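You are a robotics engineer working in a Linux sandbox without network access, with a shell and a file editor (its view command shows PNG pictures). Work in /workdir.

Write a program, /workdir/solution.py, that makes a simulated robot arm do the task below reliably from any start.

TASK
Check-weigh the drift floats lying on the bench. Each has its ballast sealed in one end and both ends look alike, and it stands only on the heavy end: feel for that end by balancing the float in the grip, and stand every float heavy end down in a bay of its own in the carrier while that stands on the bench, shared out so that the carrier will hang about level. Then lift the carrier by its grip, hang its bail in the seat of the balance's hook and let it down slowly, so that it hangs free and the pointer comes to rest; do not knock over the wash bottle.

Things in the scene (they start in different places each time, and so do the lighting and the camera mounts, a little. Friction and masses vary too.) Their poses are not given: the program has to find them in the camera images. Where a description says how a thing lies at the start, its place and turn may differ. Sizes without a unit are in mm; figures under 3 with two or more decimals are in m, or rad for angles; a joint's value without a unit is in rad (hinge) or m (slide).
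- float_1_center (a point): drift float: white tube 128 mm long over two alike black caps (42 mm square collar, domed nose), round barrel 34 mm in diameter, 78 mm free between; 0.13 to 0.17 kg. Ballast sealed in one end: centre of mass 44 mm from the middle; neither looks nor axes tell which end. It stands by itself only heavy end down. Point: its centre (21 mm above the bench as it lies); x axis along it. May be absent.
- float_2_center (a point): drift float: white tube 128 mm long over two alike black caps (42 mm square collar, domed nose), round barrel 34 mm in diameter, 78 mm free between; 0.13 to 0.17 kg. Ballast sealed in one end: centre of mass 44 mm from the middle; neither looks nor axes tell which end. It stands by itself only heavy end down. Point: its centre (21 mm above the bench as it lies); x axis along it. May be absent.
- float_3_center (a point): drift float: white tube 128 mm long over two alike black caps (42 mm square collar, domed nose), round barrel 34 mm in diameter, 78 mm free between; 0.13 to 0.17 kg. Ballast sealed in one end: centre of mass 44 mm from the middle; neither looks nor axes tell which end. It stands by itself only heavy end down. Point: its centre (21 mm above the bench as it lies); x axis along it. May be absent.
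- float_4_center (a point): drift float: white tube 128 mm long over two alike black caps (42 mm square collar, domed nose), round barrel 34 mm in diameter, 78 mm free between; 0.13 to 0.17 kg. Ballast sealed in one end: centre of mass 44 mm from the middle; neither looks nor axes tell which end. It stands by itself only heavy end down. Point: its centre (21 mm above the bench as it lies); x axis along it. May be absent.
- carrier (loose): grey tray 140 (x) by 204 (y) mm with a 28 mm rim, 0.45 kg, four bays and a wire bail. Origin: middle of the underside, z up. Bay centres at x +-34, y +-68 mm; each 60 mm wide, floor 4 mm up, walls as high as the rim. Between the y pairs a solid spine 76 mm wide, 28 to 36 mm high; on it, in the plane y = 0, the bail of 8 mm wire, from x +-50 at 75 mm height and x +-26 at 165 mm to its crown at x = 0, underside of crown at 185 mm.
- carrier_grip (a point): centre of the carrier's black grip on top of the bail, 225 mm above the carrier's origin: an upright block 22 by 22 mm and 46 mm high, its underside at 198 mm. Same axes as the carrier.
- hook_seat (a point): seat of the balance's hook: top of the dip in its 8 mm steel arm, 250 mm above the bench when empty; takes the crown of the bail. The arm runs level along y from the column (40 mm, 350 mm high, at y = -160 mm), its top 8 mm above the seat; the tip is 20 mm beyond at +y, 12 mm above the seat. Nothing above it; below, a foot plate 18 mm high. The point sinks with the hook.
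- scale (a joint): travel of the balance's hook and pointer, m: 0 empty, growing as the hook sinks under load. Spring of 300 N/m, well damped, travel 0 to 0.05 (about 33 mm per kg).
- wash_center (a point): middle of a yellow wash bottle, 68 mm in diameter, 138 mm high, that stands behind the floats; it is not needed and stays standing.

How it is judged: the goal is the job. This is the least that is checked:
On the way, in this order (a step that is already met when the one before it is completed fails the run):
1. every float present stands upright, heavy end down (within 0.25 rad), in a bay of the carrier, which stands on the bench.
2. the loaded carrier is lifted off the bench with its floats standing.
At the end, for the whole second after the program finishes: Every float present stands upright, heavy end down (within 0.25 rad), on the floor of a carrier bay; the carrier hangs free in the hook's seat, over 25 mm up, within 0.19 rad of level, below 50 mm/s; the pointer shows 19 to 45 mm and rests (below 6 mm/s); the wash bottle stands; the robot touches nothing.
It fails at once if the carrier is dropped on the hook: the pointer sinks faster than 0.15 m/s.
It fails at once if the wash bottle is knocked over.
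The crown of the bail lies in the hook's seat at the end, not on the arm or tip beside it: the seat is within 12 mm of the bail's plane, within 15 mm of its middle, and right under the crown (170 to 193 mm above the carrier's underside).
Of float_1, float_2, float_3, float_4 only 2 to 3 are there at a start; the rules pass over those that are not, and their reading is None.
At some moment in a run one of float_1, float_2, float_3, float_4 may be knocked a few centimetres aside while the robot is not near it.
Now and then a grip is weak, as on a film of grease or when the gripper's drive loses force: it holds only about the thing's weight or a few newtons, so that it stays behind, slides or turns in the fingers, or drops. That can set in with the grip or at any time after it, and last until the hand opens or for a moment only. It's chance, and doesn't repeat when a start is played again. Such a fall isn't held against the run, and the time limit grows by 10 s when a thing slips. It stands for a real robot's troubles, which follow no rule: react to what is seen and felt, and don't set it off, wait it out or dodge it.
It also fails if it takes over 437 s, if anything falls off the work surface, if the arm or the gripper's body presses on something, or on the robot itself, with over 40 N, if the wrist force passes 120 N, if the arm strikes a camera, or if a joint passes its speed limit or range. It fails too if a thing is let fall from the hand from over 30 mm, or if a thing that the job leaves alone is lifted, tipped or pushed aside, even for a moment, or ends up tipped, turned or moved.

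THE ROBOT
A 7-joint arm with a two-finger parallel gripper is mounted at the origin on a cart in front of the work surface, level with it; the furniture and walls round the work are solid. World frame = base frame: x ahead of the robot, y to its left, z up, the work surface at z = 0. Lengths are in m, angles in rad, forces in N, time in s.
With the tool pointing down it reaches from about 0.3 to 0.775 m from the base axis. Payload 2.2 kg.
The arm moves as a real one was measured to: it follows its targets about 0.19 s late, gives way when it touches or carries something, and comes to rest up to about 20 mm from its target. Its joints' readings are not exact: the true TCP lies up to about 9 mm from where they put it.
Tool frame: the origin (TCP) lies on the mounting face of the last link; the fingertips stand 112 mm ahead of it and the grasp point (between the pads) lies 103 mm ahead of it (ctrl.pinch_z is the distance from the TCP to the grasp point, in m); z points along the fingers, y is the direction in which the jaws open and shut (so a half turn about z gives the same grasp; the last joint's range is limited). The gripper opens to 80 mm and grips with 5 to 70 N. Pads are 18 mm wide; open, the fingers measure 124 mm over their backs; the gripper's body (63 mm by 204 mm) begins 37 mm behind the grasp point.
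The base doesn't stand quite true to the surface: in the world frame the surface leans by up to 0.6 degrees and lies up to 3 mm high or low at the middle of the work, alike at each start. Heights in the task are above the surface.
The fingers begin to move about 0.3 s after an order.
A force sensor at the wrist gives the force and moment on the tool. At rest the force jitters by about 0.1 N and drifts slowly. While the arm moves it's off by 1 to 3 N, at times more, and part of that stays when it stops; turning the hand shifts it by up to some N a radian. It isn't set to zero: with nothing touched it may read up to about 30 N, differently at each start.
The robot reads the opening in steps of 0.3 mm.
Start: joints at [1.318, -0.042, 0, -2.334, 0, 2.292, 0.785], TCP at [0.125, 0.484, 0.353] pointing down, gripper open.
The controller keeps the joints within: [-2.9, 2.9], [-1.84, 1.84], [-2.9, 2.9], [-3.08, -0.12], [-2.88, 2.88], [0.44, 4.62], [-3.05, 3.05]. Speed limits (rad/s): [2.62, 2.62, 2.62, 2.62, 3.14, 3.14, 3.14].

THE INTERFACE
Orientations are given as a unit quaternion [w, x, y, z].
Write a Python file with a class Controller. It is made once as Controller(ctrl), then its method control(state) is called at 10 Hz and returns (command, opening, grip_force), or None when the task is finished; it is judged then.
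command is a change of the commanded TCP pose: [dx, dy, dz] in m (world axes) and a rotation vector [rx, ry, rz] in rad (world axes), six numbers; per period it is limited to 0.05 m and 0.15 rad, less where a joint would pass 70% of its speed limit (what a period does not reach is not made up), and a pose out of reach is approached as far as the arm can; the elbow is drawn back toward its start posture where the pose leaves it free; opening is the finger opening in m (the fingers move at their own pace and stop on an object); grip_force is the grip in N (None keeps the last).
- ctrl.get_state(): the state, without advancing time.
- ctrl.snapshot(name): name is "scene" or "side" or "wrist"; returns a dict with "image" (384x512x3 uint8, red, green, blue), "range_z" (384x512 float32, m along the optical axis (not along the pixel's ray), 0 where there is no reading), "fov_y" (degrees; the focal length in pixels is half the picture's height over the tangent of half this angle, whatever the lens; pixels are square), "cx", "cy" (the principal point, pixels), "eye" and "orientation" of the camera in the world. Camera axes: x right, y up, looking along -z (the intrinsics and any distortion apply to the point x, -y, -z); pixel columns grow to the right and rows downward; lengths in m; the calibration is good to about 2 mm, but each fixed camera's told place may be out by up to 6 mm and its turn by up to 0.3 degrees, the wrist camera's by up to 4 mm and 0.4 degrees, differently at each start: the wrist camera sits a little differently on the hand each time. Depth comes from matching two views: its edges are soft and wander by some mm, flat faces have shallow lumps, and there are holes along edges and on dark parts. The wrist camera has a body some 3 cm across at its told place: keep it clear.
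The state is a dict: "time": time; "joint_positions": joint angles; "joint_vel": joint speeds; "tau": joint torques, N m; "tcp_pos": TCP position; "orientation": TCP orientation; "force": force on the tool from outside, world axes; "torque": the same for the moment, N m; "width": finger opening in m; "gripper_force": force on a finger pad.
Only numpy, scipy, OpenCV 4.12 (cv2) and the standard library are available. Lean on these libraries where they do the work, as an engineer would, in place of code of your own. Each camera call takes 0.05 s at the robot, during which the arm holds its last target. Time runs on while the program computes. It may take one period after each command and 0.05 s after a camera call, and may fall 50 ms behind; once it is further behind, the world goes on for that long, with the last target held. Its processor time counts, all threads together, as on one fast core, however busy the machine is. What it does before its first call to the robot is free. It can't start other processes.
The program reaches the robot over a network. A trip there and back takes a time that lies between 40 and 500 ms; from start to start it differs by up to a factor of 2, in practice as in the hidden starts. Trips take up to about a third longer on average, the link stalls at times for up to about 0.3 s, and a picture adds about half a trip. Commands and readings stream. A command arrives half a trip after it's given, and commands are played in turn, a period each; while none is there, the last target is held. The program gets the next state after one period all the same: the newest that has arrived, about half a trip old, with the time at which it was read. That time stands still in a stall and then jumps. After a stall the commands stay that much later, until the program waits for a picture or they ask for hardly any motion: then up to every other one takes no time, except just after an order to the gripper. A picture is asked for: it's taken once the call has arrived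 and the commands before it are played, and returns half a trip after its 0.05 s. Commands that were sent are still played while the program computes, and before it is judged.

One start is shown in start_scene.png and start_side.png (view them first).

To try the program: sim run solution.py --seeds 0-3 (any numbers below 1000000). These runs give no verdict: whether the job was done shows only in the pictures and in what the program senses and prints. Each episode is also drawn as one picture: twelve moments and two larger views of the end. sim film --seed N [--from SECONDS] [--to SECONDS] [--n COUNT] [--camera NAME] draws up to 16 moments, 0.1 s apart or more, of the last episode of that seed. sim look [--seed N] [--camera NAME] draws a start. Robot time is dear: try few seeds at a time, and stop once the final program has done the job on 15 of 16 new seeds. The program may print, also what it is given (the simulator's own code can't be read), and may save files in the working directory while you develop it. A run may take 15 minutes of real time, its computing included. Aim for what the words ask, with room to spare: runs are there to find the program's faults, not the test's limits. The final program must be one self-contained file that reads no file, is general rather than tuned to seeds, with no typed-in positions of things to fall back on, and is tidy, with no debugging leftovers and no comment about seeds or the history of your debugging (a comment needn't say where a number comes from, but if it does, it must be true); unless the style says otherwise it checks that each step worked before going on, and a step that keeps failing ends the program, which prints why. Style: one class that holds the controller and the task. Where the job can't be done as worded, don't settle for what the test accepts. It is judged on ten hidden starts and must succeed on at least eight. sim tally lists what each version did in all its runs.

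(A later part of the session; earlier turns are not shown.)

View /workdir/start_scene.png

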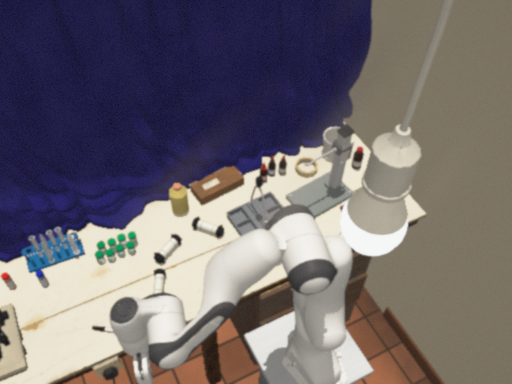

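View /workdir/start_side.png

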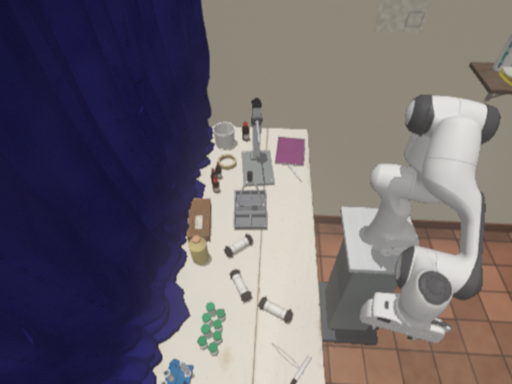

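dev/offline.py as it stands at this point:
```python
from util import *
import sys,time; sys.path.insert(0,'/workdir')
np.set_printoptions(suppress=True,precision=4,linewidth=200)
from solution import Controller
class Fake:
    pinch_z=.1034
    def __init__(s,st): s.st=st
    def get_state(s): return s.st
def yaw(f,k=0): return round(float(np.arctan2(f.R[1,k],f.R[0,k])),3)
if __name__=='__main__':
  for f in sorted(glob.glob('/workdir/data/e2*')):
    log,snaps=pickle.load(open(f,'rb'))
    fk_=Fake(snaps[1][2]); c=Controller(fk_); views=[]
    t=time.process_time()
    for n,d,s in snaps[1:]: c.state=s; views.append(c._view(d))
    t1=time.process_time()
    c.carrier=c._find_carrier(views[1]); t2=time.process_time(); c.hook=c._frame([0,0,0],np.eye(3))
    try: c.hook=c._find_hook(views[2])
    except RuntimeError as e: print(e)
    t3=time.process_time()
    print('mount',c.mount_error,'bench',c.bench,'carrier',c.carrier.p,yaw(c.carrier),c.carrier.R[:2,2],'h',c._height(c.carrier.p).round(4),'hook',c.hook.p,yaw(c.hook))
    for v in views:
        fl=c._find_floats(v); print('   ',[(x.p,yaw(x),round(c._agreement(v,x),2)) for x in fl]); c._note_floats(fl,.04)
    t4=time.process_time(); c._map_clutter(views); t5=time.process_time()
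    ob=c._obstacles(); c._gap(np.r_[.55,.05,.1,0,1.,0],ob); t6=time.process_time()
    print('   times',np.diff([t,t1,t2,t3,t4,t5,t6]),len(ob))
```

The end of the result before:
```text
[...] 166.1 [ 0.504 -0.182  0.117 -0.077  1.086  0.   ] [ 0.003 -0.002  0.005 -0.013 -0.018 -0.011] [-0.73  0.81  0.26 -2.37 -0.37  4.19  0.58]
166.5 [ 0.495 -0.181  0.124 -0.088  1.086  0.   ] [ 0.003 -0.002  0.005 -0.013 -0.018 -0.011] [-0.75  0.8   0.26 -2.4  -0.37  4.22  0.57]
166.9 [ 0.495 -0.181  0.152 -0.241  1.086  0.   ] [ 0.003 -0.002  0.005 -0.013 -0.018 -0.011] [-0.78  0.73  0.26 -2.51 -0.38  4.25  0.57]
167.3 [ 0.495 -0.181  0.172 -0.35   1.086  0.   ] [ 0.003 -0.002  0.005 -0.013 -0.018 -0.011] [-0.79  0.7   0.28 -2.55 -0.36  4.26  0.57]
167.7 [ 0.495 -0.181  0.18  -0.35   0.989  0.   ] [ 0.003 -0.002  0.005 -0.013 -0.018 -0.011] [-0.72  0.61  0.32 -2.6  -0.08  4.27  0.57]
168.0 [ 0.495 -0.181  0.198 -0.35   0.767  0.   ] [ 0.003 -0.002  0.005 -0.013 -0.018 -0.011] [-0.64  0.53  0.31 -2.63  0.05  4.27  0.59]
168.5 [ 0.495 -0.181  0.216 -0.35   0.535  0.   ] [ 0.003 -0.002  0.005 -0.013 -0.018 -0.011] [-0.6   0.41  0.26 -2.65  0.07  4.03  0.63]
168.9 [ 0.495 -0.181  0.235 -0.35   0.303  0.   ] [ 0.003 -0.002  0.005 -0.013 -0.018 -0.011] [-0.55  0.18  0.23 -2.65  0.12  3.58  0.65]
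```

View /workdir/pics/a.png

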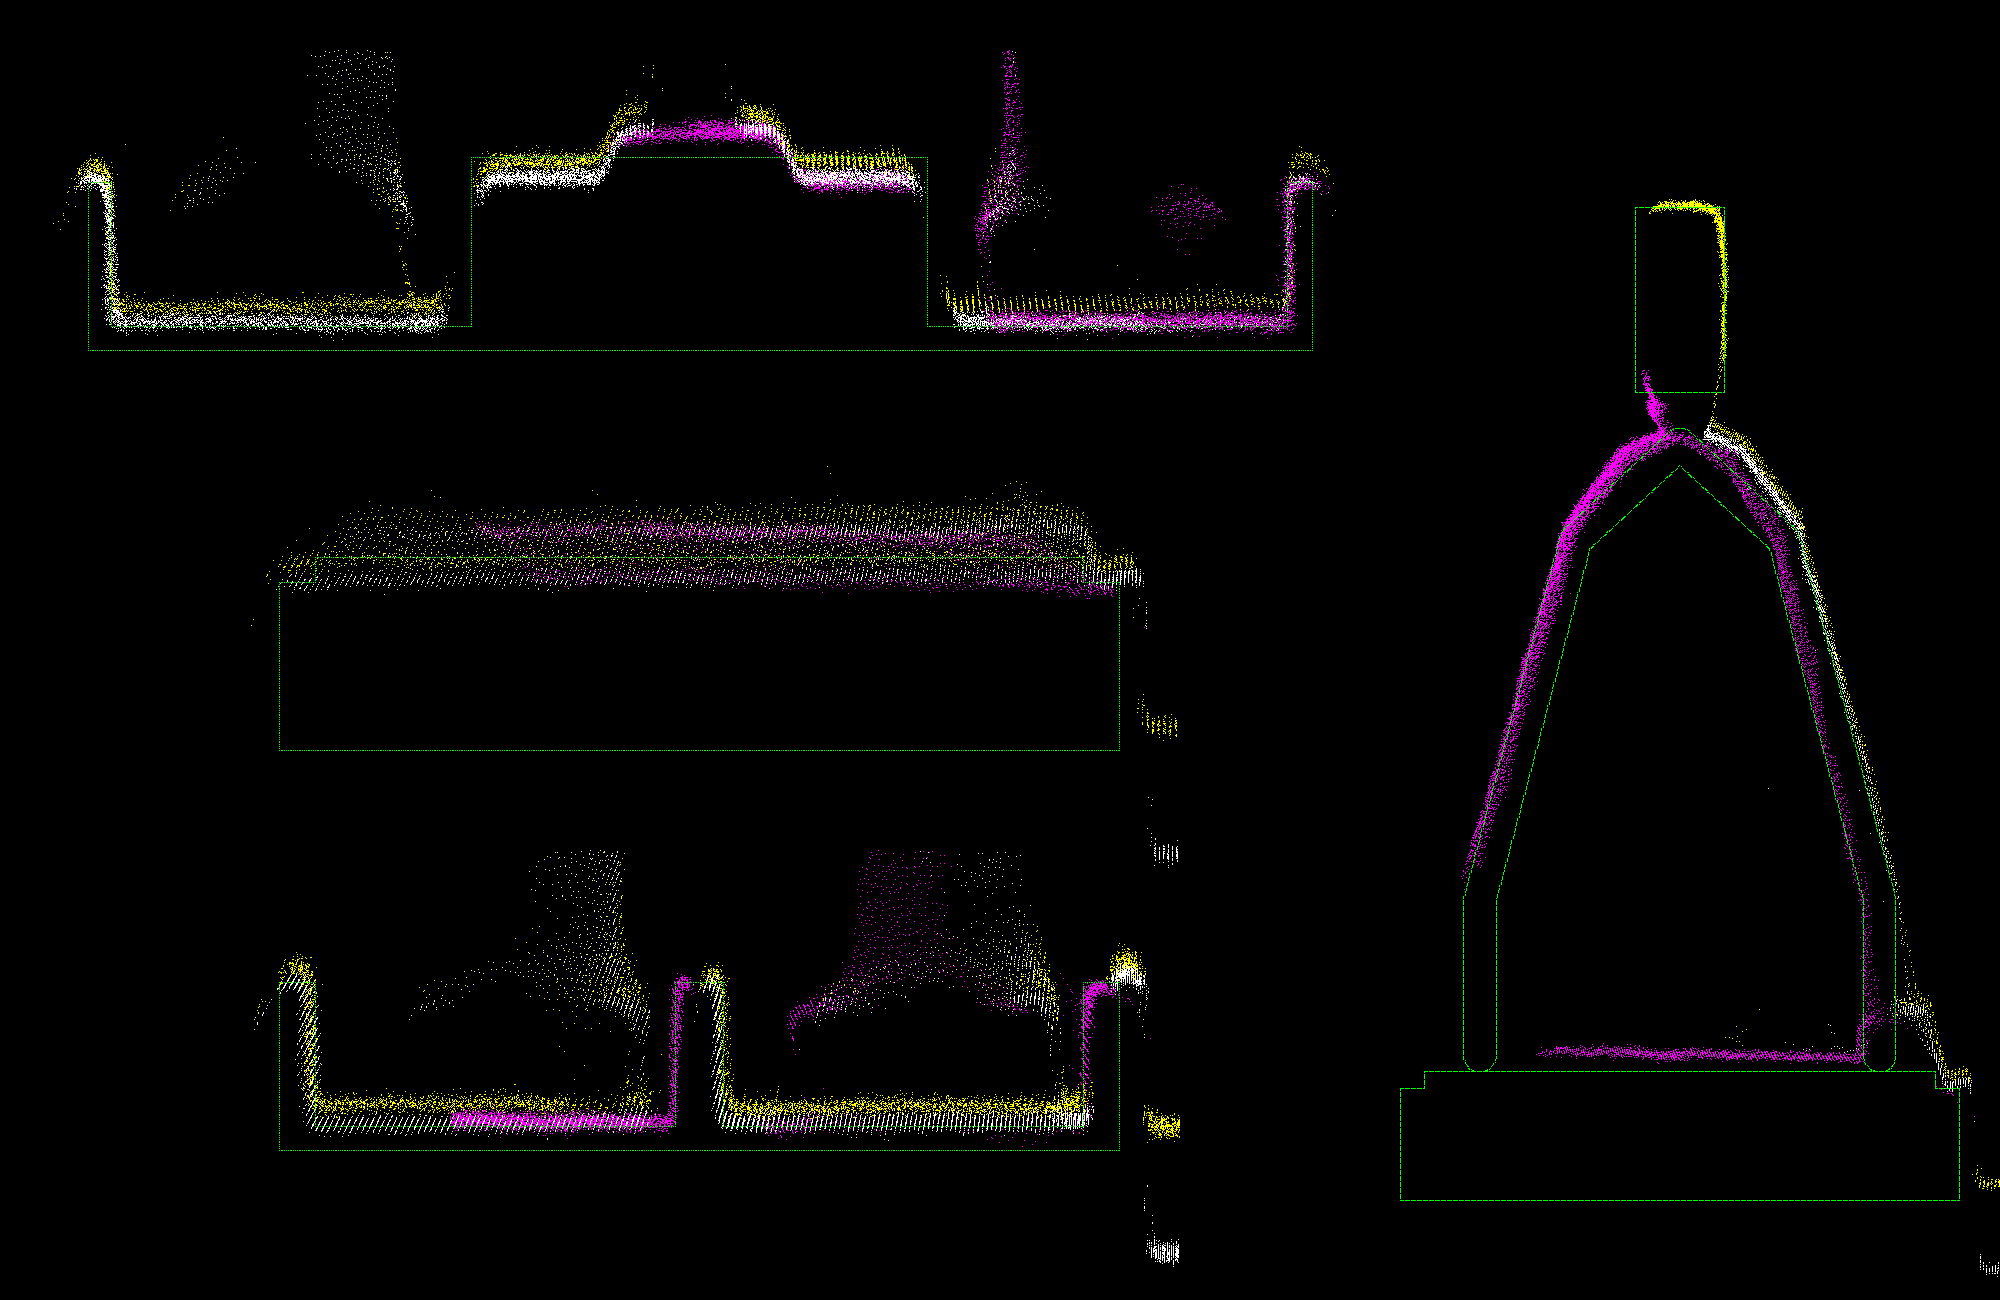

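```bash
cd /workdir/dev; cat > v14.py <<'EOF'
from offline import *
import sys
L,S=load(sys.argv[1]); c=Controller(Fake(S[0][2]))
B=np.array([l[2] for l in L]); T=np.array([l[0]['time'] for l in L]); Q=np.array([l[0]['joint_positions'] for l in L])
print('bias',[(T[i].round(1),B[i].round(3)) for i in np.abs(B).argmax(0)[[2,4]]],'q6',T[Q[:,5].argmax()])
for a,b in zip(sys.argv[2::2],sys.argv[3::2]):
  for i in np.flatnonzero((T>float(a))&(T<float(b)))[::3]:
    st,p,b=L[i]; c.state=st; print('%.1f'%st['time'],p.round(3),c._pose_of(c._hand()).round(3),b.round(3),st['joint_positions'].round(2),st['force'].round(1))
EOF
python3 v14.py 17862130 66 72 186 196 204 222
```

```text
bias [(np.float64(191.9), array([-0.01 , -0.001,  0.031, -0.001,  0.075,  0.005])), (np.float64(179.6), array([-0.009,  0.   ,  0.013, -0.013,  0.107, -0.021]))] q6 70.125
66.1 [0.447 0.273 0.083 0.547 1.081 0.   ] [ 0.447  0.273  0.086  0.547  1.072 -0.003] [ 0.003  0.002 -0.     0.001 -0.023 -0.007] [ 0.6   0.77 -0.05 -2.54  0.    4.38  0.82] [ -1.6  -3.8 -12.9]
66.4 [0.447 0.273 0.081 0.547 1.081 0.   ] [ 0.448  0.273  0.086  0.547  1.079 -0.003] [ 0.003  0.002 -0.     0.001 -0.023 -0.006] [ 0.6   0.78 -0.05 -2.53  0.    4.39  0.82] [ -1.6  -4.1 -12.8]
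66.7 [0.447 0.273 0.086 0.547 1.081 0.   ] [ 0.448  0.273  0.086  0.546  1.085 -0.003] [ 0.003  0.002 -0.     0.001 -0.023 -0.006] [ 0.6   0.79 -0.05 -2.53  0.    4.4   0.82] [ -1.9  -4.3 -11.6]
67.0 [0.447 0.273 0.086 0.547 1.081 0.   ] [ 0.448  0.273  0.086  0.546  1.091 -0.002] [ 0.003  0.002 -0.     0.001 -0.023 -0.006] [ 0.6   0.79 -0.04 -2.52  0.    4.4   0.82] [ -2.1  -4.2 -10.4]
67.3 [0.447 0.273 0.086 0.547 1.081 0.   ] [ 0.448  0.273  0.086  0.546  1.093 -0.002] [ 0.003  0.002 -0.     0.001 -0.023 -0.006] [ 0.6   0.79 -0.04 -2.52  0.    4.41  0.82] [ -2.3  -4.1 -11. ]
67.6 [0.447 0.273 0.086 0.547 1.081 0.   ] [ 0.449  0.273  0.086  0.547  1.093 -0.003] [ 0.003  0.002 -0.     0.001 -0.023 -0.006] [ 0.59  0.79 -0.04 -2.52  0.    4.41  0.82] [ -1.6  -4.  -12.9]
67.9 [0.447 0.273 0.086 0.547 1.081 0.   ] [ 0.449  0.273  0.085  0.547  1.093 -0.003] [ 0.003  0.002 -0.     0.001 -0.023 -0.006] [ 0.59  0.79 -0.04 -2.52  0.    4.41  0.82] [ -1.4  -3.8 -13. ]
68.2 [0.444 0.271 0.088 0.547 1.081 0.   ] [ 0.449  0.273  0.085  0.547  1.093 -0.003] [ 0.003  0.002 -0.     0.001 -0.023 -0.006] [ 0.59  0.79 -0.04 -2.52  0.    4.41  0.82] [ -1.3  -3.9 -12.8]
68.5 [0.431 0.263 0.096 0.547 1.081 0.   ] [ 0.449  0.273  0.085  0.547  1.093 -0.003] [ 0.003  0.002 -0.     0.001 -0.023 -0.006] [ 0.59  0.79 -0.04 -2.52  0.    4.41  0.82] [ -1.5  -3.8 -13. ]
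68.8 [0.413 0.252 0.107 0.547 1.081 0.   ] [ 0.449  0.273  0.085  0.547  1.093 -0.003] [ 0.003  0.002 -0.     0.001 -0.023 -0.006] [ 0.59  0.79 -0.04 -2.52  0.    4.41  0.82] [ -1.3  -3.7 -13.3]
69.1 [0.403 0.246 0.113 0.547 1.081 0.   ] [ 0.445  0.271  0.087  0.546  1.101 -0.003] [ 0.003  0.002 -0.     0.001 -0.023 -0.006] [ 0.59  0.79 -0.04 -2.53  0.    4.43  0.82] [ -0.8  -3.  -12.9]
69.4 [0.402 0.245 0.123 0.547 1.081 0.   ] [ 0.429  0.261  0.092  0.546  1.105 -0.002] [ 0.003  0.002 -0.     0.001 -0.023 -0.006] [ 0.59  0.78 -0.04 -2.59  0.    4.47  0.82] [ -1.4  -2.9 -13.6]
69.7 [0.402 0.245 0.154 0.548 1.081 0.   ] [ 0.414  0.252  0.102  0.545  1.101 -0.001] [ 0.003  0.002 -0.     0.001 -0.023 -0.006] [ 0.59  0.74 -0.04 -2.66  0.    4.5   0.82] [ -1.6  -4.  -12.3]
70.0 [0.402 0.245 0.165 0.548 1.071 0.   ] [ 0.409  0.249  0.108  0.544  1.1   -0.001] [ 0.003  0.002 -0.     0.001 -0.023 -0.006] [ 0.59  0.72 -0.04 -2.68  0.    4.5   0.81] [ -1.8  -4.2 -13.4]
70.3 [0.402 0.245 0.172 0.548 0.985 0.   ] [ 0.41   0.25   0.131  0.544  1.124 -0.001] [ 0.003  0.002 -0.     0.001 -0.023 -0.006] [ 0.59  0.65 -0.04 -2.72  0.    4.49  0.81] [ -1.   -3.3 -12.1]
70.6 [0.402 0.245 0.185 0.548 0.821 0.   ] [ 0.411  0.25   0.158  0.543  1.124 -0.001] [ 0.003  0.002 -0.     0.001 -0.023 -0.006] [ 0.59  0.54 -0.04 -2.76  0.    4.43  0.81] [ -1.5  -4.8 -13.1]
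70.9 [0.402 0.245 0.199 0.548 0.648 0.   ] [ 0.41   0.25   0.159  0.543  1.078 -0.001] [ 0.003  0.002 -0.     0.001 -0.023 -0.006] [ 0.59  0.49 -0.04 -2.78  0.    4.35  0.81] [ -1.8  -4.6 -12.9]
71.2 [0.402 0.245 0.213 0.548 0.475 0.   ] [ 0.415  0.253  0.164  0.543  0.926 -0.003] [ 0.003  0.002 -0.     0.001 -0.023 -0.006] [ 0.59  0.34 -0.04 -2.81  0.    4.07  0.8 ] [ -0.6  -4.8 -13.3]
71.5 [0.402 0.245 0.227 0.548 0.302 0.   ] [ 0.417  0.252  0.184  0.543  0.736 -0.01 ] [ 0.003  0.002 -0.     0.001 -0.023 -0.006] [ 0.59  0.11 -0.03 -2.81  0.03  3.66  0.77] [ -0.4  -3.6 -12.8]
71.8 [0.402 0.245 0.239 0.548 0.158 0.   ] [ 0.408  0.249  0.197  0.537  0.584 -0.009] [ 0.003  0.002 -0.     0.001 -0.023 -0.006] [ 0.5  -0.03  0.11 -2.8   0.21  3.35  0.64] [ -1.4  -3.5 -12.7]
186.0 [ 0.586 -0.116  0.218 -0.074  0.012 -0.024] [ 0.586 -0.116  0.217 -0.074  0.011 -0.025] [-0.009  0.001  0.008 -0.017  0.078 -0.019] [-0.18  0.27 -0.01 -2.02 -0.03  2.3   0.69] [ -1.8  -3.8 -12.3]
186.3 [ 0.586 -0.116  0.218 -0.074  0.012 -0.024] [ 0.586 -0.117  0.217 -0.074  0.011 -0.026] [-0.009  0.001  0.008 -0.017  0.078 -0.019] [-0.18  0.27 -0.01 -2.02 -0.03  2.3   0.69] [ -1.9  -4.5 -11.8]
186.6 [ 0.586 -0.116  0.223 -0.074  0.012 -0.024] [ 0.586 -0.117  0.217 -0.074  0.011 -0.026] [-0.009  0.001  0.008 -0.017  0.078 -0.019] [-0.18  0.27 -0.01 -2.02 -0.03  2.3   0.69] [ -2.1  -4.5 -11.8]
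186.9 [ 0.586 -0.116  0.234 -0.074  0.012 -0.024] [ 0.586 -0.117  0.217 -0.074  0.011 -0.026] [-0.009  0.001  0.008 -0.017  0.078 -0.019] [-0.18  0.27 -0.01 -2.02 -0.03  2.3   0.69] [ -2.   -4.3 -11.9]
187.2 [ 0.586 -0.116  0.247 -0.074  0.012 -0.024] [ 0.586 -0.117  0.217 -0.074  0.011 -0.026] [-0.009  0.001  0.008 -0.017  0.078 -0.019] [-0.18  0.27 -0.01 -2.02 -0.03  2.3   0.69] [ -2.   -4.2 -12. ]
187.5 [ 0.586 -0.116  0.256 -0.074  0.012 -0.024] [ 0.586 -0.117  0.218 -0.074  0.012 -0.026] [-0.009  0.001  0.008 -0.017  0.078 -0.019] [-0.18  0.27 -0.01 -2.02 -0.03  2.3   0.69] [ -1.4  -4.  -16.4]
187.8 [ 0.586 -0.116  0.258 -0.074  0.012 -0.024] [ 0.587 -0.116  0.219 -0.073  0.014 -0.027] [-0.009  0.001  0.008 -0.017  0.078 -0.019] [-0.18  0.26 -0.01 -2.02 -0.03  2.3   0.69] [ -1.5  -3.9 -20.3]
188.1 [ 0.586 -0.116  0.258 -0.074  0.012 -0.024] [ 0.586 -0.116  0.229 -0.074  0.018 -0.027] [-0.009  0.001  0.008 -0.017  0.078 -0.019] [-0.18  0.25 -0.01 -2.02 -0.03  2.28  0.69] [ -1.6  -3.4 -19.5]
189.1 [ 0.584 -0.12   0.26  -0.069  0.011 -0.024] [ 0.586 -0.116  0.235 -0.074  0.019 -0.027] [-0.009  0.001  0.008 -0.017  0.078 -0.019] [-0.18  0.24 -0.01 -2.01 -0.03  2.27  0.69] [ -1.6  -3.6 -20.3]
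189.4 [ 0.579 -0.136  0.268 -0.049  0.01  -0.022] [ 0.586 -0.116  0.235 -0.074  0.019 -0.027] [-0.009  0.001  0.008 -0.017  0.078 -0.019] [-0.18  0.24 -0.01 -2.01 -0.03  2.27  0.69] [ -1.7  -3.6 -19.9]
189.8 [ 0.571 -0.16   0.28  -0.019  0.009 -0.019] [ 0.586 -0.116  0.235 -0.074  0.019 -0.027] [-0.009  0.001  0.008 -0.017  0.078 -0.019] [-0.18  0.24 -0.01 -2.01 -0.03  2.27  0.69] [ -1.6  -3.5 -20.4]
190.0 [ 0.562 -0.184  0.291  0.01   0.007 -0.016] [ 0.584 -0.122  0.239 -0.078  0.017 -0.028] [-0.009  0.001  0.008 -0.017  0.078 -0.019] [-0.18  0.23 -0.02 -2.01 -0.03  2.26  0.68] [ -1.7  -2.9 -20.6]
190.3 [ 0.554 -0.208  0.303  0.04   0.006 -0.014] [ 0.575 -0.15   0.252 -0.052  0.013 -0.032] [-0.009  0.001  0.008 -0.017  0.078 -0.019] [-0.22  0.21 -0.03 -2.01 -0.03  2.23  0.61] [ -2.   -4.1 -20.3]
190.6 [ 0.548 -0.224  0.311  0.06   0.005 -0.012] [ 0.567 -0.172  0.263 -0.026  0.01  -0.034] [-0.009  0.001  0.008 -0.017  0.078 -0.019] [-0.25  0.19 -0.04 -2.   -0.03  2.21  0.54] [ -1.3  -3.6 -20.2]
190.9 [ 0.547 -0.227  0.313  0.065  0.005 -0.011] [ 0.559 -0.195  0.274  0.005  0.005 -0.034] [-0.009  0.001  0.008 -0.017  0.078 -0.019] [-0.28  0.18 -0.05 -1.99 -0.03  2.18  0.47] [ -1.6  -2.3 -19.5]
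191.2 [ 0.547 -0.227  0.313  0.065  0.005 -0.011] [ 0.551 -0.218  0.285  0.029  0.003 -0.03 ] [-0.009  0.001  0.008 -0.017  0.078 -0.019] [-0.31  0.17 -0.06 -1.97 -0.02  2.15  0.4 ] [ -1.7  -3.  -19.6]
191.6 [ 0.547 -0.227  0.313  0.065  0.005 -0.011] [ 0.549 -0.226  0.289  0.039  0.002 -0.028] [-0.009  0.001  0.008 -0.017  0.078 -0.019] [-0.33  0.16 -0.06 -1.96 -0.02  2.14  0.37] [ -1.5  -4.  -19.8]
191.9 [ 0.547 -0.227  0.313  0.065  0.005 -0.011] [ 0.549 -0.226  0.289  0.04   0.002 -0.028] [-0.01  -0.001  0.031 -0.001  0.075  0.005] [-0.33  0.16 -0.06 -1.96 -0.02  2.14  0.37] [ -1.5  -3.7 -19.8]
192.1 [ 0.547 -0.227  0.313  0.065  0.005 -0.011] [ 0.549 -0.226  0.289  0.04   0.002 -0.028] [-0.01  -0.001  0.031 -0.001  0.075  0.005] [-0.33  0.16 -0.06 -1.96 -0.02  2.14  0.37] [ -1.6  -3.5 -19.9]
192.5 [ 0.547 -0.227  0.313  0.065  0.005 -0.011] [ 0.548 -0.226  0.292  0.046 -0.002 -0.022] [-0.01  -0.001  0.031 -0.001  0.075  0.005] [-0.33  0.16 -0.06 -1.96 -0.01  2.13  0.36] [ -1.5  -3.5 -22.6]
192.8 [ 0.547 -0.227  0.313  0.065  0.005 -0.011] [ 0.548 -0.229  0.315  0.062  0.006 -0.011] [-0.01  -0.001  0.031 -0.001  0.075  0.005] [-0.34  0.14 -0.05 -1.92 -0.    2.07  0.33] [ -0.7  -3.7 -18.7]
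193.1 [ 0.547 -0.227  0.313  0.065  0.005 -0.011] [ 0.547 -0.228  0.317  0.064  0.005 -0.01 ] [-0.01  -0.001  0.031 -0.001  0.075  0.005] [-0.35  0.14 -0.05 -1.92 -0.    2.07  0.33] [ -1.6  -3.6 -19.8]
193.3 [ 0.547 -0.227  0.313  0.065  0.005 -0.011] [ 0.547 -0.228  0.317  0.064  0.005 -0.01 ] [-0.01  -0.001  0.028 -0.002  0.075  0.006] [-0.35  0.14 -0.04 -1.92 -0.    2.07  0.33] [ -1.3  -3.8 -19.7]
193.7 [ 0.547 -0.227  0.313  0.065  0.005 -0.011] [ 0.547 -0.228  0.316  0.064  0.005 -0.009] [-0.01  -0.001  0.028 -0.002  0.075  0.006] [-0.35  0.14 -0.04 -1.92 -0.    2.07  0.33] [ -1.6  -3.9 -19.9]
194.0 [ 0.547 -0.227  0.313  0.065  0.005 -0.011] [ 0.547 -0.228  0.316  0.064  0.006 -0.009] [-0.01  -0.001  0.028 -0.002  0.075  0.006] [-0.36  0.14 -0.04 -1.92 -0.    2.07  0.33] [ -1.5  -3.8 -19.8]
194.3 [ 0.547 -0.227  0.313  0.065  0.005 -0.011] [ 0.548 -0.227  0.316  0.064  0.006 -0.008] [-0.011 -0.001  0.024 -0.005  0.076  0.006] [-0.36  0.14 -0.03 -1.92 -0.    2.07  0.33] [ -1.6  -3.8 -19.9]
194.6 [ 0.547 -0.227  0.313  0.065  0.005 -0.011] [ 0.548 -0.227  0.316  0.064  0.006 -0.008] [-0.011 -0.001  0.024 -0.005  0.076  0.006] [-0.36  0.14 -0.03 -1.92 -0.    2.07  0.33] [ -1.5  -3.7 -19.6]
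194.9 [ 0.547 -0.227  0.313  0.065  0.005 -0.011] [ 0.547 -0.227  0.316  0.064  0.006 -0.007] [-0.011 -0.001  0.024 -0.005  0.076  0.006] [-0.36  0.14 -0.03 -1.92 -0.    2.07  0.33] [ -1.5  -3.8 -19.4]
195.2 [ 0.547 -0.227  0.313  0.065  0.005 -0.011] [ 0.546 -0.227  0.314  0.065  0.001 -0.005] [-0.011 -0.001  0.024 -0.005  0.076  0.006] [-0.37  0.14 -0.03 -1.93 -0.    2.07  0.33] [ -1.2  -3.9 -19.8]
195.5 [ 0.547 -0.227  0.313  0.065  0.005 -0.011] [ 0.546 -0.227  0.314  0.065  0.001 -0.005] [-0.011 -0.001  0.024 -0.005  0.076  0.006] [-0.37  0.14 -0.03 -1.93 -0.    2.07  0.33] [ -1.4  -4.  -19.8]
204.1 [ 0.552 -0.293  0.298  0.059 -0.    -0.008] [ 0.548 -0.291  0.298  0.059 -0.007 -0.001] [-0.001 -0.006  0.025 -0.021  0.055  0.008] [-0.47  0.25 -0.02 -1.82 -0.    2.06  0.24] [ -1.9  -3.4 -19.7]
204.4 [ 0.552 -0.293  0.298  0.059 -0.    -0.008] [ 0.552 -0.292  0.298  0.059  0.001 -0.006] [-0.001 -0.006  0.025 -0.021  0.055  0.008] [-0.47  0.25 -0.02 -1.82 -0.    2.07  0.24] [ -1.7  -3.8 -19.9]
204.7 [ 0.552 -0.293  0.296  0.059 -0.    -0.008] [ 0.552 -0.292  0.297  0.059  0.001 -0.006] [-0.001 -0.006  0.025 -0.021  0.055  0.008] [-0.47  0.25 -0.02 -1.82 -0.    2.07  0.24] [ -1.7  -3.7 -19.9]
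205.0 [ 0.552 -0.293  0.292  0.059 -0.    -0.008] [ 0.552 -0.292  0.298  0.059  0.001 -0.006] [-0.001 -0.006  0.025 -0.021  0.055  0.008] [-0.47  0.25 -0.02 -1.82 -0.    2.07  0.24] [ -1.6  -3.4 -20.2]
205.3 [ 0.552 -0.293  0.287  0.059 -0.    -0.008] [ 0.552 -0.292  0.297  0.059  0.001 -0.005] [-0.001 -0.006  0.025 -0.022  0.056  0.008] [-0.47  0.25 -0.02 -1.82 -0.    2.07  0.24] [ -1.5  -3.9 -19.8]
205.6 [ 0.552 -0.293  0.283  0.059 -0.    -0.008] [ 0.553 -0.293  0.295  0.059  0.001 -0.005] [-0.001 -0.006  0.025 -0.022  0.056  0.008] [-0.47  0.26 -0.01 -1.82 -0.    2.08  0.24] [ -1.3  -3.8 -20.2]
205.9 [ 0.552 -0.293  0.278  0.059 -0.    -0.008] [ 0.554 -0.293  0.29   0.059  0.001 -0.005] [-0.002 -0.006  0.025 -0.023  0.056  0.008] [-0.47  0.27 -0.01 -1.82 -0.    2.09  0.24] [ -0.9  -3.4 -20. ]
206.2 [ 0.552 -0.293  0.274  0.059 -0.    -0.008] [ 0.555 -0.294  0.286  0.059  0.001 -0.005] [-0.002 -0.006  0.025 -0.024  0.056  0.008] [-0.47  0.27 -0.01 -1.82 -0.    2.09  0.24] [ -2.3  -3.6 -19.4]
206.5 [ 0.552 -0.293  0.269  0.059 -0.    -0.008] [ 0.555 -0.294  0.284  0.059  0.    -0.005] [-0.003 -0.006  0.025 -0.024  0.056  0.008] [-0.47  0.28 -0.01 -1.82 -0.    2.1   0.24] [ -1.9  -3.  -18.4]
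206.8 [ 0.552 -0.293  0.268  0.059 -0.    -0.008] [ 0.556 -0.294  0.281  0.058  0.001 -0.005] [-0.003 -0.006  0.025 -0.024  0.056  0.008] [-0.47  0.28 -0.01 -1.82 -0.    2.1   0.24] [ -2.2  -3.  -17.9]
207.1 [ 0.552 -0.293  0.268  0.059 -0.    -0.008] [ 0.555 -0.294  0.278  0.059  0.004 -0.007] [-0.003 -0.006  0.025 -0.024  0.056  0.008] [-0.47  0.28 -0.01 -1.83 -0.    2.11  0.24] [ -2.5  -3.7 -16.9]
207.4 [ 0.552 -0.293  0.268  0.059 -0.    -0.008] [ 0.555 -0.294  0.276  0.058  0.004 -0.007] [-0.003 -0.006  0.025 -0.024  0.056  0.008] [-0.47  0.28 -0.01 -1.83 -0.    2.12  0.24] [ -2.1  -3.3 -16.9]
207.7 [ 0.552 -0.293  0.268  0.059 -0.    -0.008] [ 0.555 -0.294  0.276  0.058  0.004 -0.007] [-0.003 -0.006  0.025 -0.024  0.056  0.008] [-0.47  0.28 -0.01 -1.83 -0.    2.12  0.24] [ -2.   -3.4 -17. ]
208.0 [ 0.552 -0.293  0.268  0.059 -0.    -0.008] [ 0.555 -0.294  0.276  0.058  0.004 -0.007] [-0.003 -0.006  0.025 -0.024  0.056  0.008] [-0.47  0.28 -0.01 -1.83 -0.    2.12  0.24] [ -2.2  -3.6 -16.6]
208.3 [ 0.552 -0.293  0.265  0.059 -0.    -0.008] [ 0.555 -0.294  0.276  0.058  0.004 -0.007] [-0.003 -0.006  0.025 -0.025  0.057  0.008] [-0.47  0.28 -0.01 -1.83 -0.    2.12  0.24] [ -2.3  -3.5 -17. ]
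208.6 [ 0.552 -0.293  0.261  0.059 -0.    -0.008] [ 0.555 -0.294  0.276  0.058  0.004 -0.007] [-0.004 -0.005  0.025 -0.025  0.058  0.008] [-0.47  0.28 -0.01 -1.83 -0.    2.12  0.24] [ -2.2  -3.6 -16.6]
208.9 [ 0.552 -0.293  0.256  0.059 -0.    -0.008] [ 0.555 -0.294  0.276  0.058  0.005 -0.008] [-0.005 -0.005  0.025 -0.025  0.059  0.008] [-0.47  0.28 -0.01 -1.83 -0.    2.12  0.24] [ -2.3  -3.7 -16.4]
209.2 [ 0.552 -0.293  0.254  0.059 -0.    -0.008] [ 0.554 -0.294  0.273  0.058  0.005 -0.008] [-0.005 -0.005  0.025 -0.025  0.059  0.008] [-0.47  0.28 -0.01 -1.84 -0.    2.13  0.24] [ -2.2  -3.3 -15.5]
209.5 [ 0.552 -0.293  0.254  0.059 -0.    -0.008] [ 0.553 -0.294  0.27   0.057  0.006 -0.008] [-0.005 -0.005  0.025 -0.025  0.059  0.008] [-0.47  0.28 -0.01 -1.85 -0.    2.14  0.24] [ -2.9  -3.4 -14.6]
209.8 [ 0.552 -0.293  0.254  0.059 -0.    -0.008] [ 0.553 -0.294  0.267  0.057  0.006 -0.008] [-0.005 -0.005  0.025 -0.025  0.059  0.008] [-0.48  0.28 -0.01 -1.85 -0.    2.15  0.24] [ -2.8  -3.6 -14.7]
210.1 [ 0.552 -0.293  0.254  0.059 -0.    -0.008] [ 0.552 -0.294  0.267  0.057  0.006 -0.008] [-0.005 -0.005  0.025 -0.025  0.059  0.008] [-0.48  0.28 -0.01 -1.85 -0.    2.15  0.24] [ -2.9  -3.6 -14.4]
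210.4 [ 0.552 -0.293  0.254  0.059 -0.    -0.008] [ 0.552 -0.294  0.267  0.057  0.006 -0.008] [-0.005 -0.005  0.025 -0.025  0.059  0.008] [-0.48  0.28 -0.01 -1.85 -0.    2.15  0.24] [ -2.9  -3.7 -14.4]
210.7 [ 0.552 -0.293  0.252  0.059 -0.    -0.008] [ 0.552 -0.294  0.267  0.057  0.006 -0.008] [-0.005 -0.005  0.025 -0.025  0.06   0.009] [-0.48  0.28 -0.01 -1.85 -0.    2.15  0.24] [ -2.7  -3.8 -14.3]
211.0 [ 0.552 -0.293  0.248  0.059 -0.    -0.008] [ 0.552 -0.294  0.267  0.057  0.006 -0.008] [-0.005 -0.004  0.025 -0.025  0.061  0.009] [-0.48  0.28 -0.01 -1.85 -0.    2.15  0.24] [ -2.9  -3.6 -14.3]
211.3 [ 0.552 -0.293  0.247  0.059 -0.    -0.008] [ 0.552 -0.294  0.267  0.057  0.006 -0.008] [-0.005 -0.004  0.025 -0.025  0.061  0.009] [-0.48  0.28 -0.01 -1.86 -0.    2.15  0.24] [ -2.9  -3.6 -14.3]
211.6 [ 0.552 -0.293  0.247  0.059 -0.    -0.008] [ 0.552 -0.294  0.265  0.057  0.007 -0.009] [-0.005 -0.004  0.025 -0.025  0.061  0.009] [-0.48  0.29 -0.01 -1.86 -0.    2.15  0.24] [ -2.7  -3.9 -13.3]
211.9 [ 0.552 -0.293  0.247  0.059 -0.    -0.008] [ 0.552 -0.294  0.263  0.057  0.007 -0.009] [-0.005 -0.004  0.025 -0.025  0.061  0.009] [-0.48  0.29 -0.01 -1.86 -0.    2.16  0.24] [ -2.9  -3.9 -13.1]
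212.2 [ 0.552 -0.293  0.247  0.059 -0.    -0.008] [ 0.552 -0.294  0.263  0.057  0.007 -0.009] [-0.005 -0.004  0.025 -0.025  0.061  0.009] [-0.48  0.29 -0.01 -1.86 -0.    2.16  0.24] [ -3.   -3.8 -13.3]
212.5 [ 0.552 -0.293  0.247  0.059 -0.    -0.008] [ 0.552 -0.294  0.263  0.057  0.007 -0.009] [-0.005 -0.004  0.025 -0.025  0.061  0.009] [-0.48  0.29 -0.01 -1.86 -0.    2.16  0.24] [ -3.   -3.9 -13.4]
212.8 [ 0.552 -0.293  0.245  0.059 -0.    -0.008] [ 0.552 -0.294  0.263  0.057  0.007 -0.009] [-0.005 -0.004  0.025 -0.025  0.062  0.009] [-0.48  0.29 -0.01 -1.86 -0.    2.16  0.24] [ -3.   -3.8 -13.1]
213.1 [ 0.552 -0.293  0.245  0.059 -0.    -0.008] [ 0.552 -0.294  0.263  0.057  0.007 -0.009] [-0.005 -0.004  0.025 -0.025  0.062  0.009] [-0.48  0.29 -0.01 -1.86 -0.    2.16  0.24] [ -2.7  -3.7 -13.2]
213.4 [ 0.552 -0.293  0.245  0.059 -0.    -0.008] [ 0.552 -0.294  0.262  0.057  0.007 -0.009] [-0.005 -0.004  0.025 -0.025  0.062  0.009] [-0.48  0.29 -0.01 -1.86 -0.    2.16  0.24] [ -3.2  -3.7 -12.8]
213.7 [ 0.552 -0.293  0.245  0.059 -0.    -0.008] [ 0.552 -0.294  0.261  0.057  0.008 -0.009] [-0.005 -0.004  0.025 -0.025  0.062  0.009] [-0.48  0.29 -0.01 -1.86 -0.    2.16  0.24] [ -3.   -3.9 -13.2]
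214.0 [ 0.552 -0.293  0.245  0.059 -0.    -0.008] [ 0.552 -0.294  0.261  0.057  0.008 -0.009] [-0.005 -0.004  0.025 -0.025  0.062  0.009] [-0.48  0.29 -0.01 -1.86 -0.    2.16  0.24] [ -3.1  -3.8 -13. ]
214.3 [ 0.552 -0.293  0.243  0.059 -0.    -0.008] [ 0.552 -0.294  0.261  0.057  0.008 -0.009] [-0.005 -0.004  0.025 -0.025  0.062  0.009] [-0.48  0.29 -0.01 -1.86 -0.    2.16  0.24] [ -3.2  -3.8 -12.7]
214.6 [ 0.552 -0.293  0.243  0.059 -0.    -0.008] [ 0.552 -0.294  0.261  0.057  0.008 -0.009] [-0.005 -0.004  0.025 -0.025  0.063  0.009] [-0.48  0.29 -0.01 -1.86 -0.    2.16  0.24] [ -3.2  -3.8 -13. ]
214.9 [ 0.552 -0.293  0.243  0.059 -0.    -0.008] [ 0.552 -0.294  0.261  0.057  0.008 -0.009] [-0.005 -0.004  0.025 -0.025  0.063  0.009] [-0.48  0.29 -0.01 -1.86 -0.    2.16  0.24] [ -3.1  -3.8 -12.7]
215.2 [ 0.552 -0.293  0.243  0.059 -0.    -0.008] [ 0.552 -0.294  0.26   0.057  0.008 -0.009] [-0.005 -0.004  0.025 -0.025  0.063  0.009] [-0.48  0.29 -0.01 -1.86 -0.    2.17  0.24] [ -3.2  -3.8 -12.6]
215.5 [ 0.552 -0.293  0.243  0.059 -0.    -0.008] [ 0.552 -0.294  0.26   0.057  0.008 -0.009] [-0.005 -0.004  0.025 -0.025  0.063  0.009] [-0.48  0.29 -0.01 -1.86 -0.    2.17  0.24] [ -3.1  -3.7 -12.6]
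215.8 [ 0.552 -0.293  0.243  0.059 -0.    -0.008] [ 0.552 -0.294  0.26   0.057  0.008 -0.009] [-0.005 -0.004  0.025 -0.025  0.063  0.009] [-0.48  0.29 -0.01 -1.86 -0.    2.17  0.24] [ -3.1  -3.9 -12.5]
216.1 [ 0.552 -0.293  0.243  0.059 -0.    -0.008] [ 0.552 -0.294  0.26   0.057  0.008 -0.009] [-0.005 -0.004  0.025 -0.025  0.063  0.009] [-0.48  0.29 -0.01 -1.86 -0.    2.17  0.24] [ -3.1  -3.6 -12.5]
216.4 [ 0.552 -0.293  0.243  0.059 -0.    -0.008] [ 0.552 -0.294  0.26   0.057  0.008 -0.009] [-0.005 -0.004  0.025 -0.025  0.063  0.009] [-0.48  0.29 -0.01 -1.86 -0.    2.17  0.24] [ -3.3  -4.  -12.4]
216.7 [ 0.552 -0.293  0.243  0.059 -0.    -0.008] [ 0.552 -0.294  0.26   0.057  0.008 -0.009] [-0.005 -0.004  0.025 -0.025  0.063  0.009] [-0.48  0.29 -0.01 -1.86 -0.    2.17  0.24] [ -3.4  -3.8 -12.5]
217.0 [ 0.552 -0.293  0.243  0.059 -0.    -0.008] [ 0.552 -0.294  0.26   0.057  0.008 -0.009] [-0.005 -0.004  0.025 -0.025  0.063  0.009] [-0.48  0.29 -0.01 -1.86 -0.    2.17  0.24] [ -3.   -4.  -12.6]
217.3 [ 0.552 -0.293  0.243  0.059 -0.    -0.008] [ 0.554 -0.293  0.261  0.06   0.013 -0.012] [-0.005 -0.004  0.025 -0.025  0.063  0.009] [-0.48  0.29 -0.01 -1.86 -0.    2.17  0.24] [ -1.3  -3.6 -12.2]
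217.6 [ 0.552 -0.293  0.243  0.059 -0.    -0.008] [ 0.554 -0.293  0.261  0.06   0.013 -0.012] [-0.005 -0.004  0.025 -0.025  0.063  0.009] [-0.48  0.29 -0.01 -1.86 -0.    2.17  0.24] [ -1.7  -3.4 -12. ]
217.9 [ 0.552 -0.293  0.243  0.059 -0.    -0.008] [ 0.554 -0.293  0.261  0.06   0.013 -0.012] [-0.005 -0.004  0.025 -0.025  0.063  0.009] [-0.48  0.29 -0.01 -1.86 -0.    2.17  0.24] [ -1.9  -3.7 -12.3]
218.2 [ 0.552 -0.293  0.243  0.059 -0.    -0.008] [ 0.554 -0.293  0.261  0.06   0.013 -0.012] [-0.005 -0.004  0.025 -0.025  0.063  0.009] [-0.48  0.29 -0.01 -1.86 -0.    2.17  0.24] [ -1.6  -3.4 -12.3]
218.5 [ 0.552 -0.293  0.243  0.059 -0.    -0.008] [ 0.554 -0.293  0.261  0.06   0.013 -0.012] [-0.005 -0.004  0.025 -0.025  0.063  0.009] [-0.48  0.29 -0.01 -1.86 -0.    2.17  0.24] [ -1.7  -3.8 -12.4]
218.8 [ 0.552 -0.293  0.243  0.059 -0.    -0.008] [ 0.554 -0.293  0.261  0.06   0.013 -0.012] [-0.005 -0.004  0.025 -0.025  0.063  0.009] [-0.48  0.29 -0.01 -1.86 -0.    2.17  0.24] [ -1.5  -3.6 -12.3]
219.1 [ 0.552 -0.293  0.243  0.059 -0.    -0.008] [ 0.554 -0.293  0.261  0.06   0.013 -0.012] [-0.005 -0.004  0.025 -0.025  0.063  0.009] [-0.48  0.29 -0.01 -1.86 -0.    2.17  0.24] [ -1.7  -3.7 -12.3]
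219.4 [ 0.552 -0.293  0.243  0.059 -0.    -0.008] [ 0.554 -0.293  0.261  0.06   0.013 -0.012] [-0.005 -0.004  0.025 -0.025  0.063  0.009] [-0.48  0.29 -0.01 -1.86 -0.    2.17  0.24] [ -1.5  -3.7 -12.1]
219.7 [ 0.552 -0.293  0.243  0.059 -0.    -0.008] [ 0.554 -0.293  0.261  0.06   0.013 -0.012] [-0.005 -0.004  0.025 -0.025  0.063  0.009] [-0.48  0.29 -0.01 -1.86 -0.    2.17  0.24] [ -1.6  -3.8 -12.3]
220.0 [ 0.552 -0.293  0.243  0.059 -0.    -0.008] [ 0.554 -0.293  0.261  0.06   0.013 -0.012] [-0.005 -0.004  0.025 -0.025  0.063  0.009] [-0.48  0.29 -0.01 -1.86 -0.    2.17  0.24] [ -1.9  -3.6 -12.4]
220.3 [ 0.552 -0.293  0.245  0.059 -0.    -0.008] [ 0.554 -0.293  0.261  0.06   0.013 -0.012] [-0.005 -0.004  0.025 -0.025  0.063  0.009] [-0.48  0.29 -0.01 -1.86 -0.    2.17  0.24] [ -1.5  -3.9 -12.4]
220.6 [ 0.552 -0.293  0.257  0.059 -0.    -0.008] [ 0.554 -0.293  0.261  0.06   0.013 -0.012] [-0.005 -0.004  0.025 -0.025  0.063  0.009] [-0.48  0.29 -0.01 -1.86 -0.    2.17  0.24] [ -1.8  -3.8 -12.4]
220.9 [ 0.552 -0.293  0.279  0.059 -0.    -0.008] [ 0.554 -0.293  0.261  0.06   0.013 -0.012] [-0.005 -0.004  0.025 -0.025  0.063  0.009] [-0.48  0.29 -0.01 -1.86 -0.    2.17  0.24] [ -1.6  -3.6 -12.2]
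221.2 [ 0.552 -0.293  0.303  0.059 -0.    -0.008] [ 0.555 -0.293  0.261  0.06   0.014 -0.012] [-0.005 -0.004  0.025 -0.025  0.063  0.009] [-0.48  0.29 -0.01 -1.86 -0.    2.17  0.24] [ -1.8  -3.5 -13.1]
221.5 [ 0.552 -0.293  0.319  0.059 -0.    -0.008] [ 0.559 -0.295  0.274  0.06   0.031 -0.023] [-0.005 -0.004  0.025 -0.025  0.063  0.009] [-0.48  0.28 -0.01 -1.85 -0.    2.17  0.24] [ -1.5  -4.  -12.8]
221.8 [ 0.552 -0.293  0.327  0.059  0.005 -0.008] [ 0.559 -0.295  0.299  0.06   0.035 -0.025] [-0.005 -0.004  0.025 -0.025  0.063  0.009] [-0.48  0.25 -0.01 -1.82 -0.    2.12  0.24] [ -0.8  -3.3 -12. ]
```

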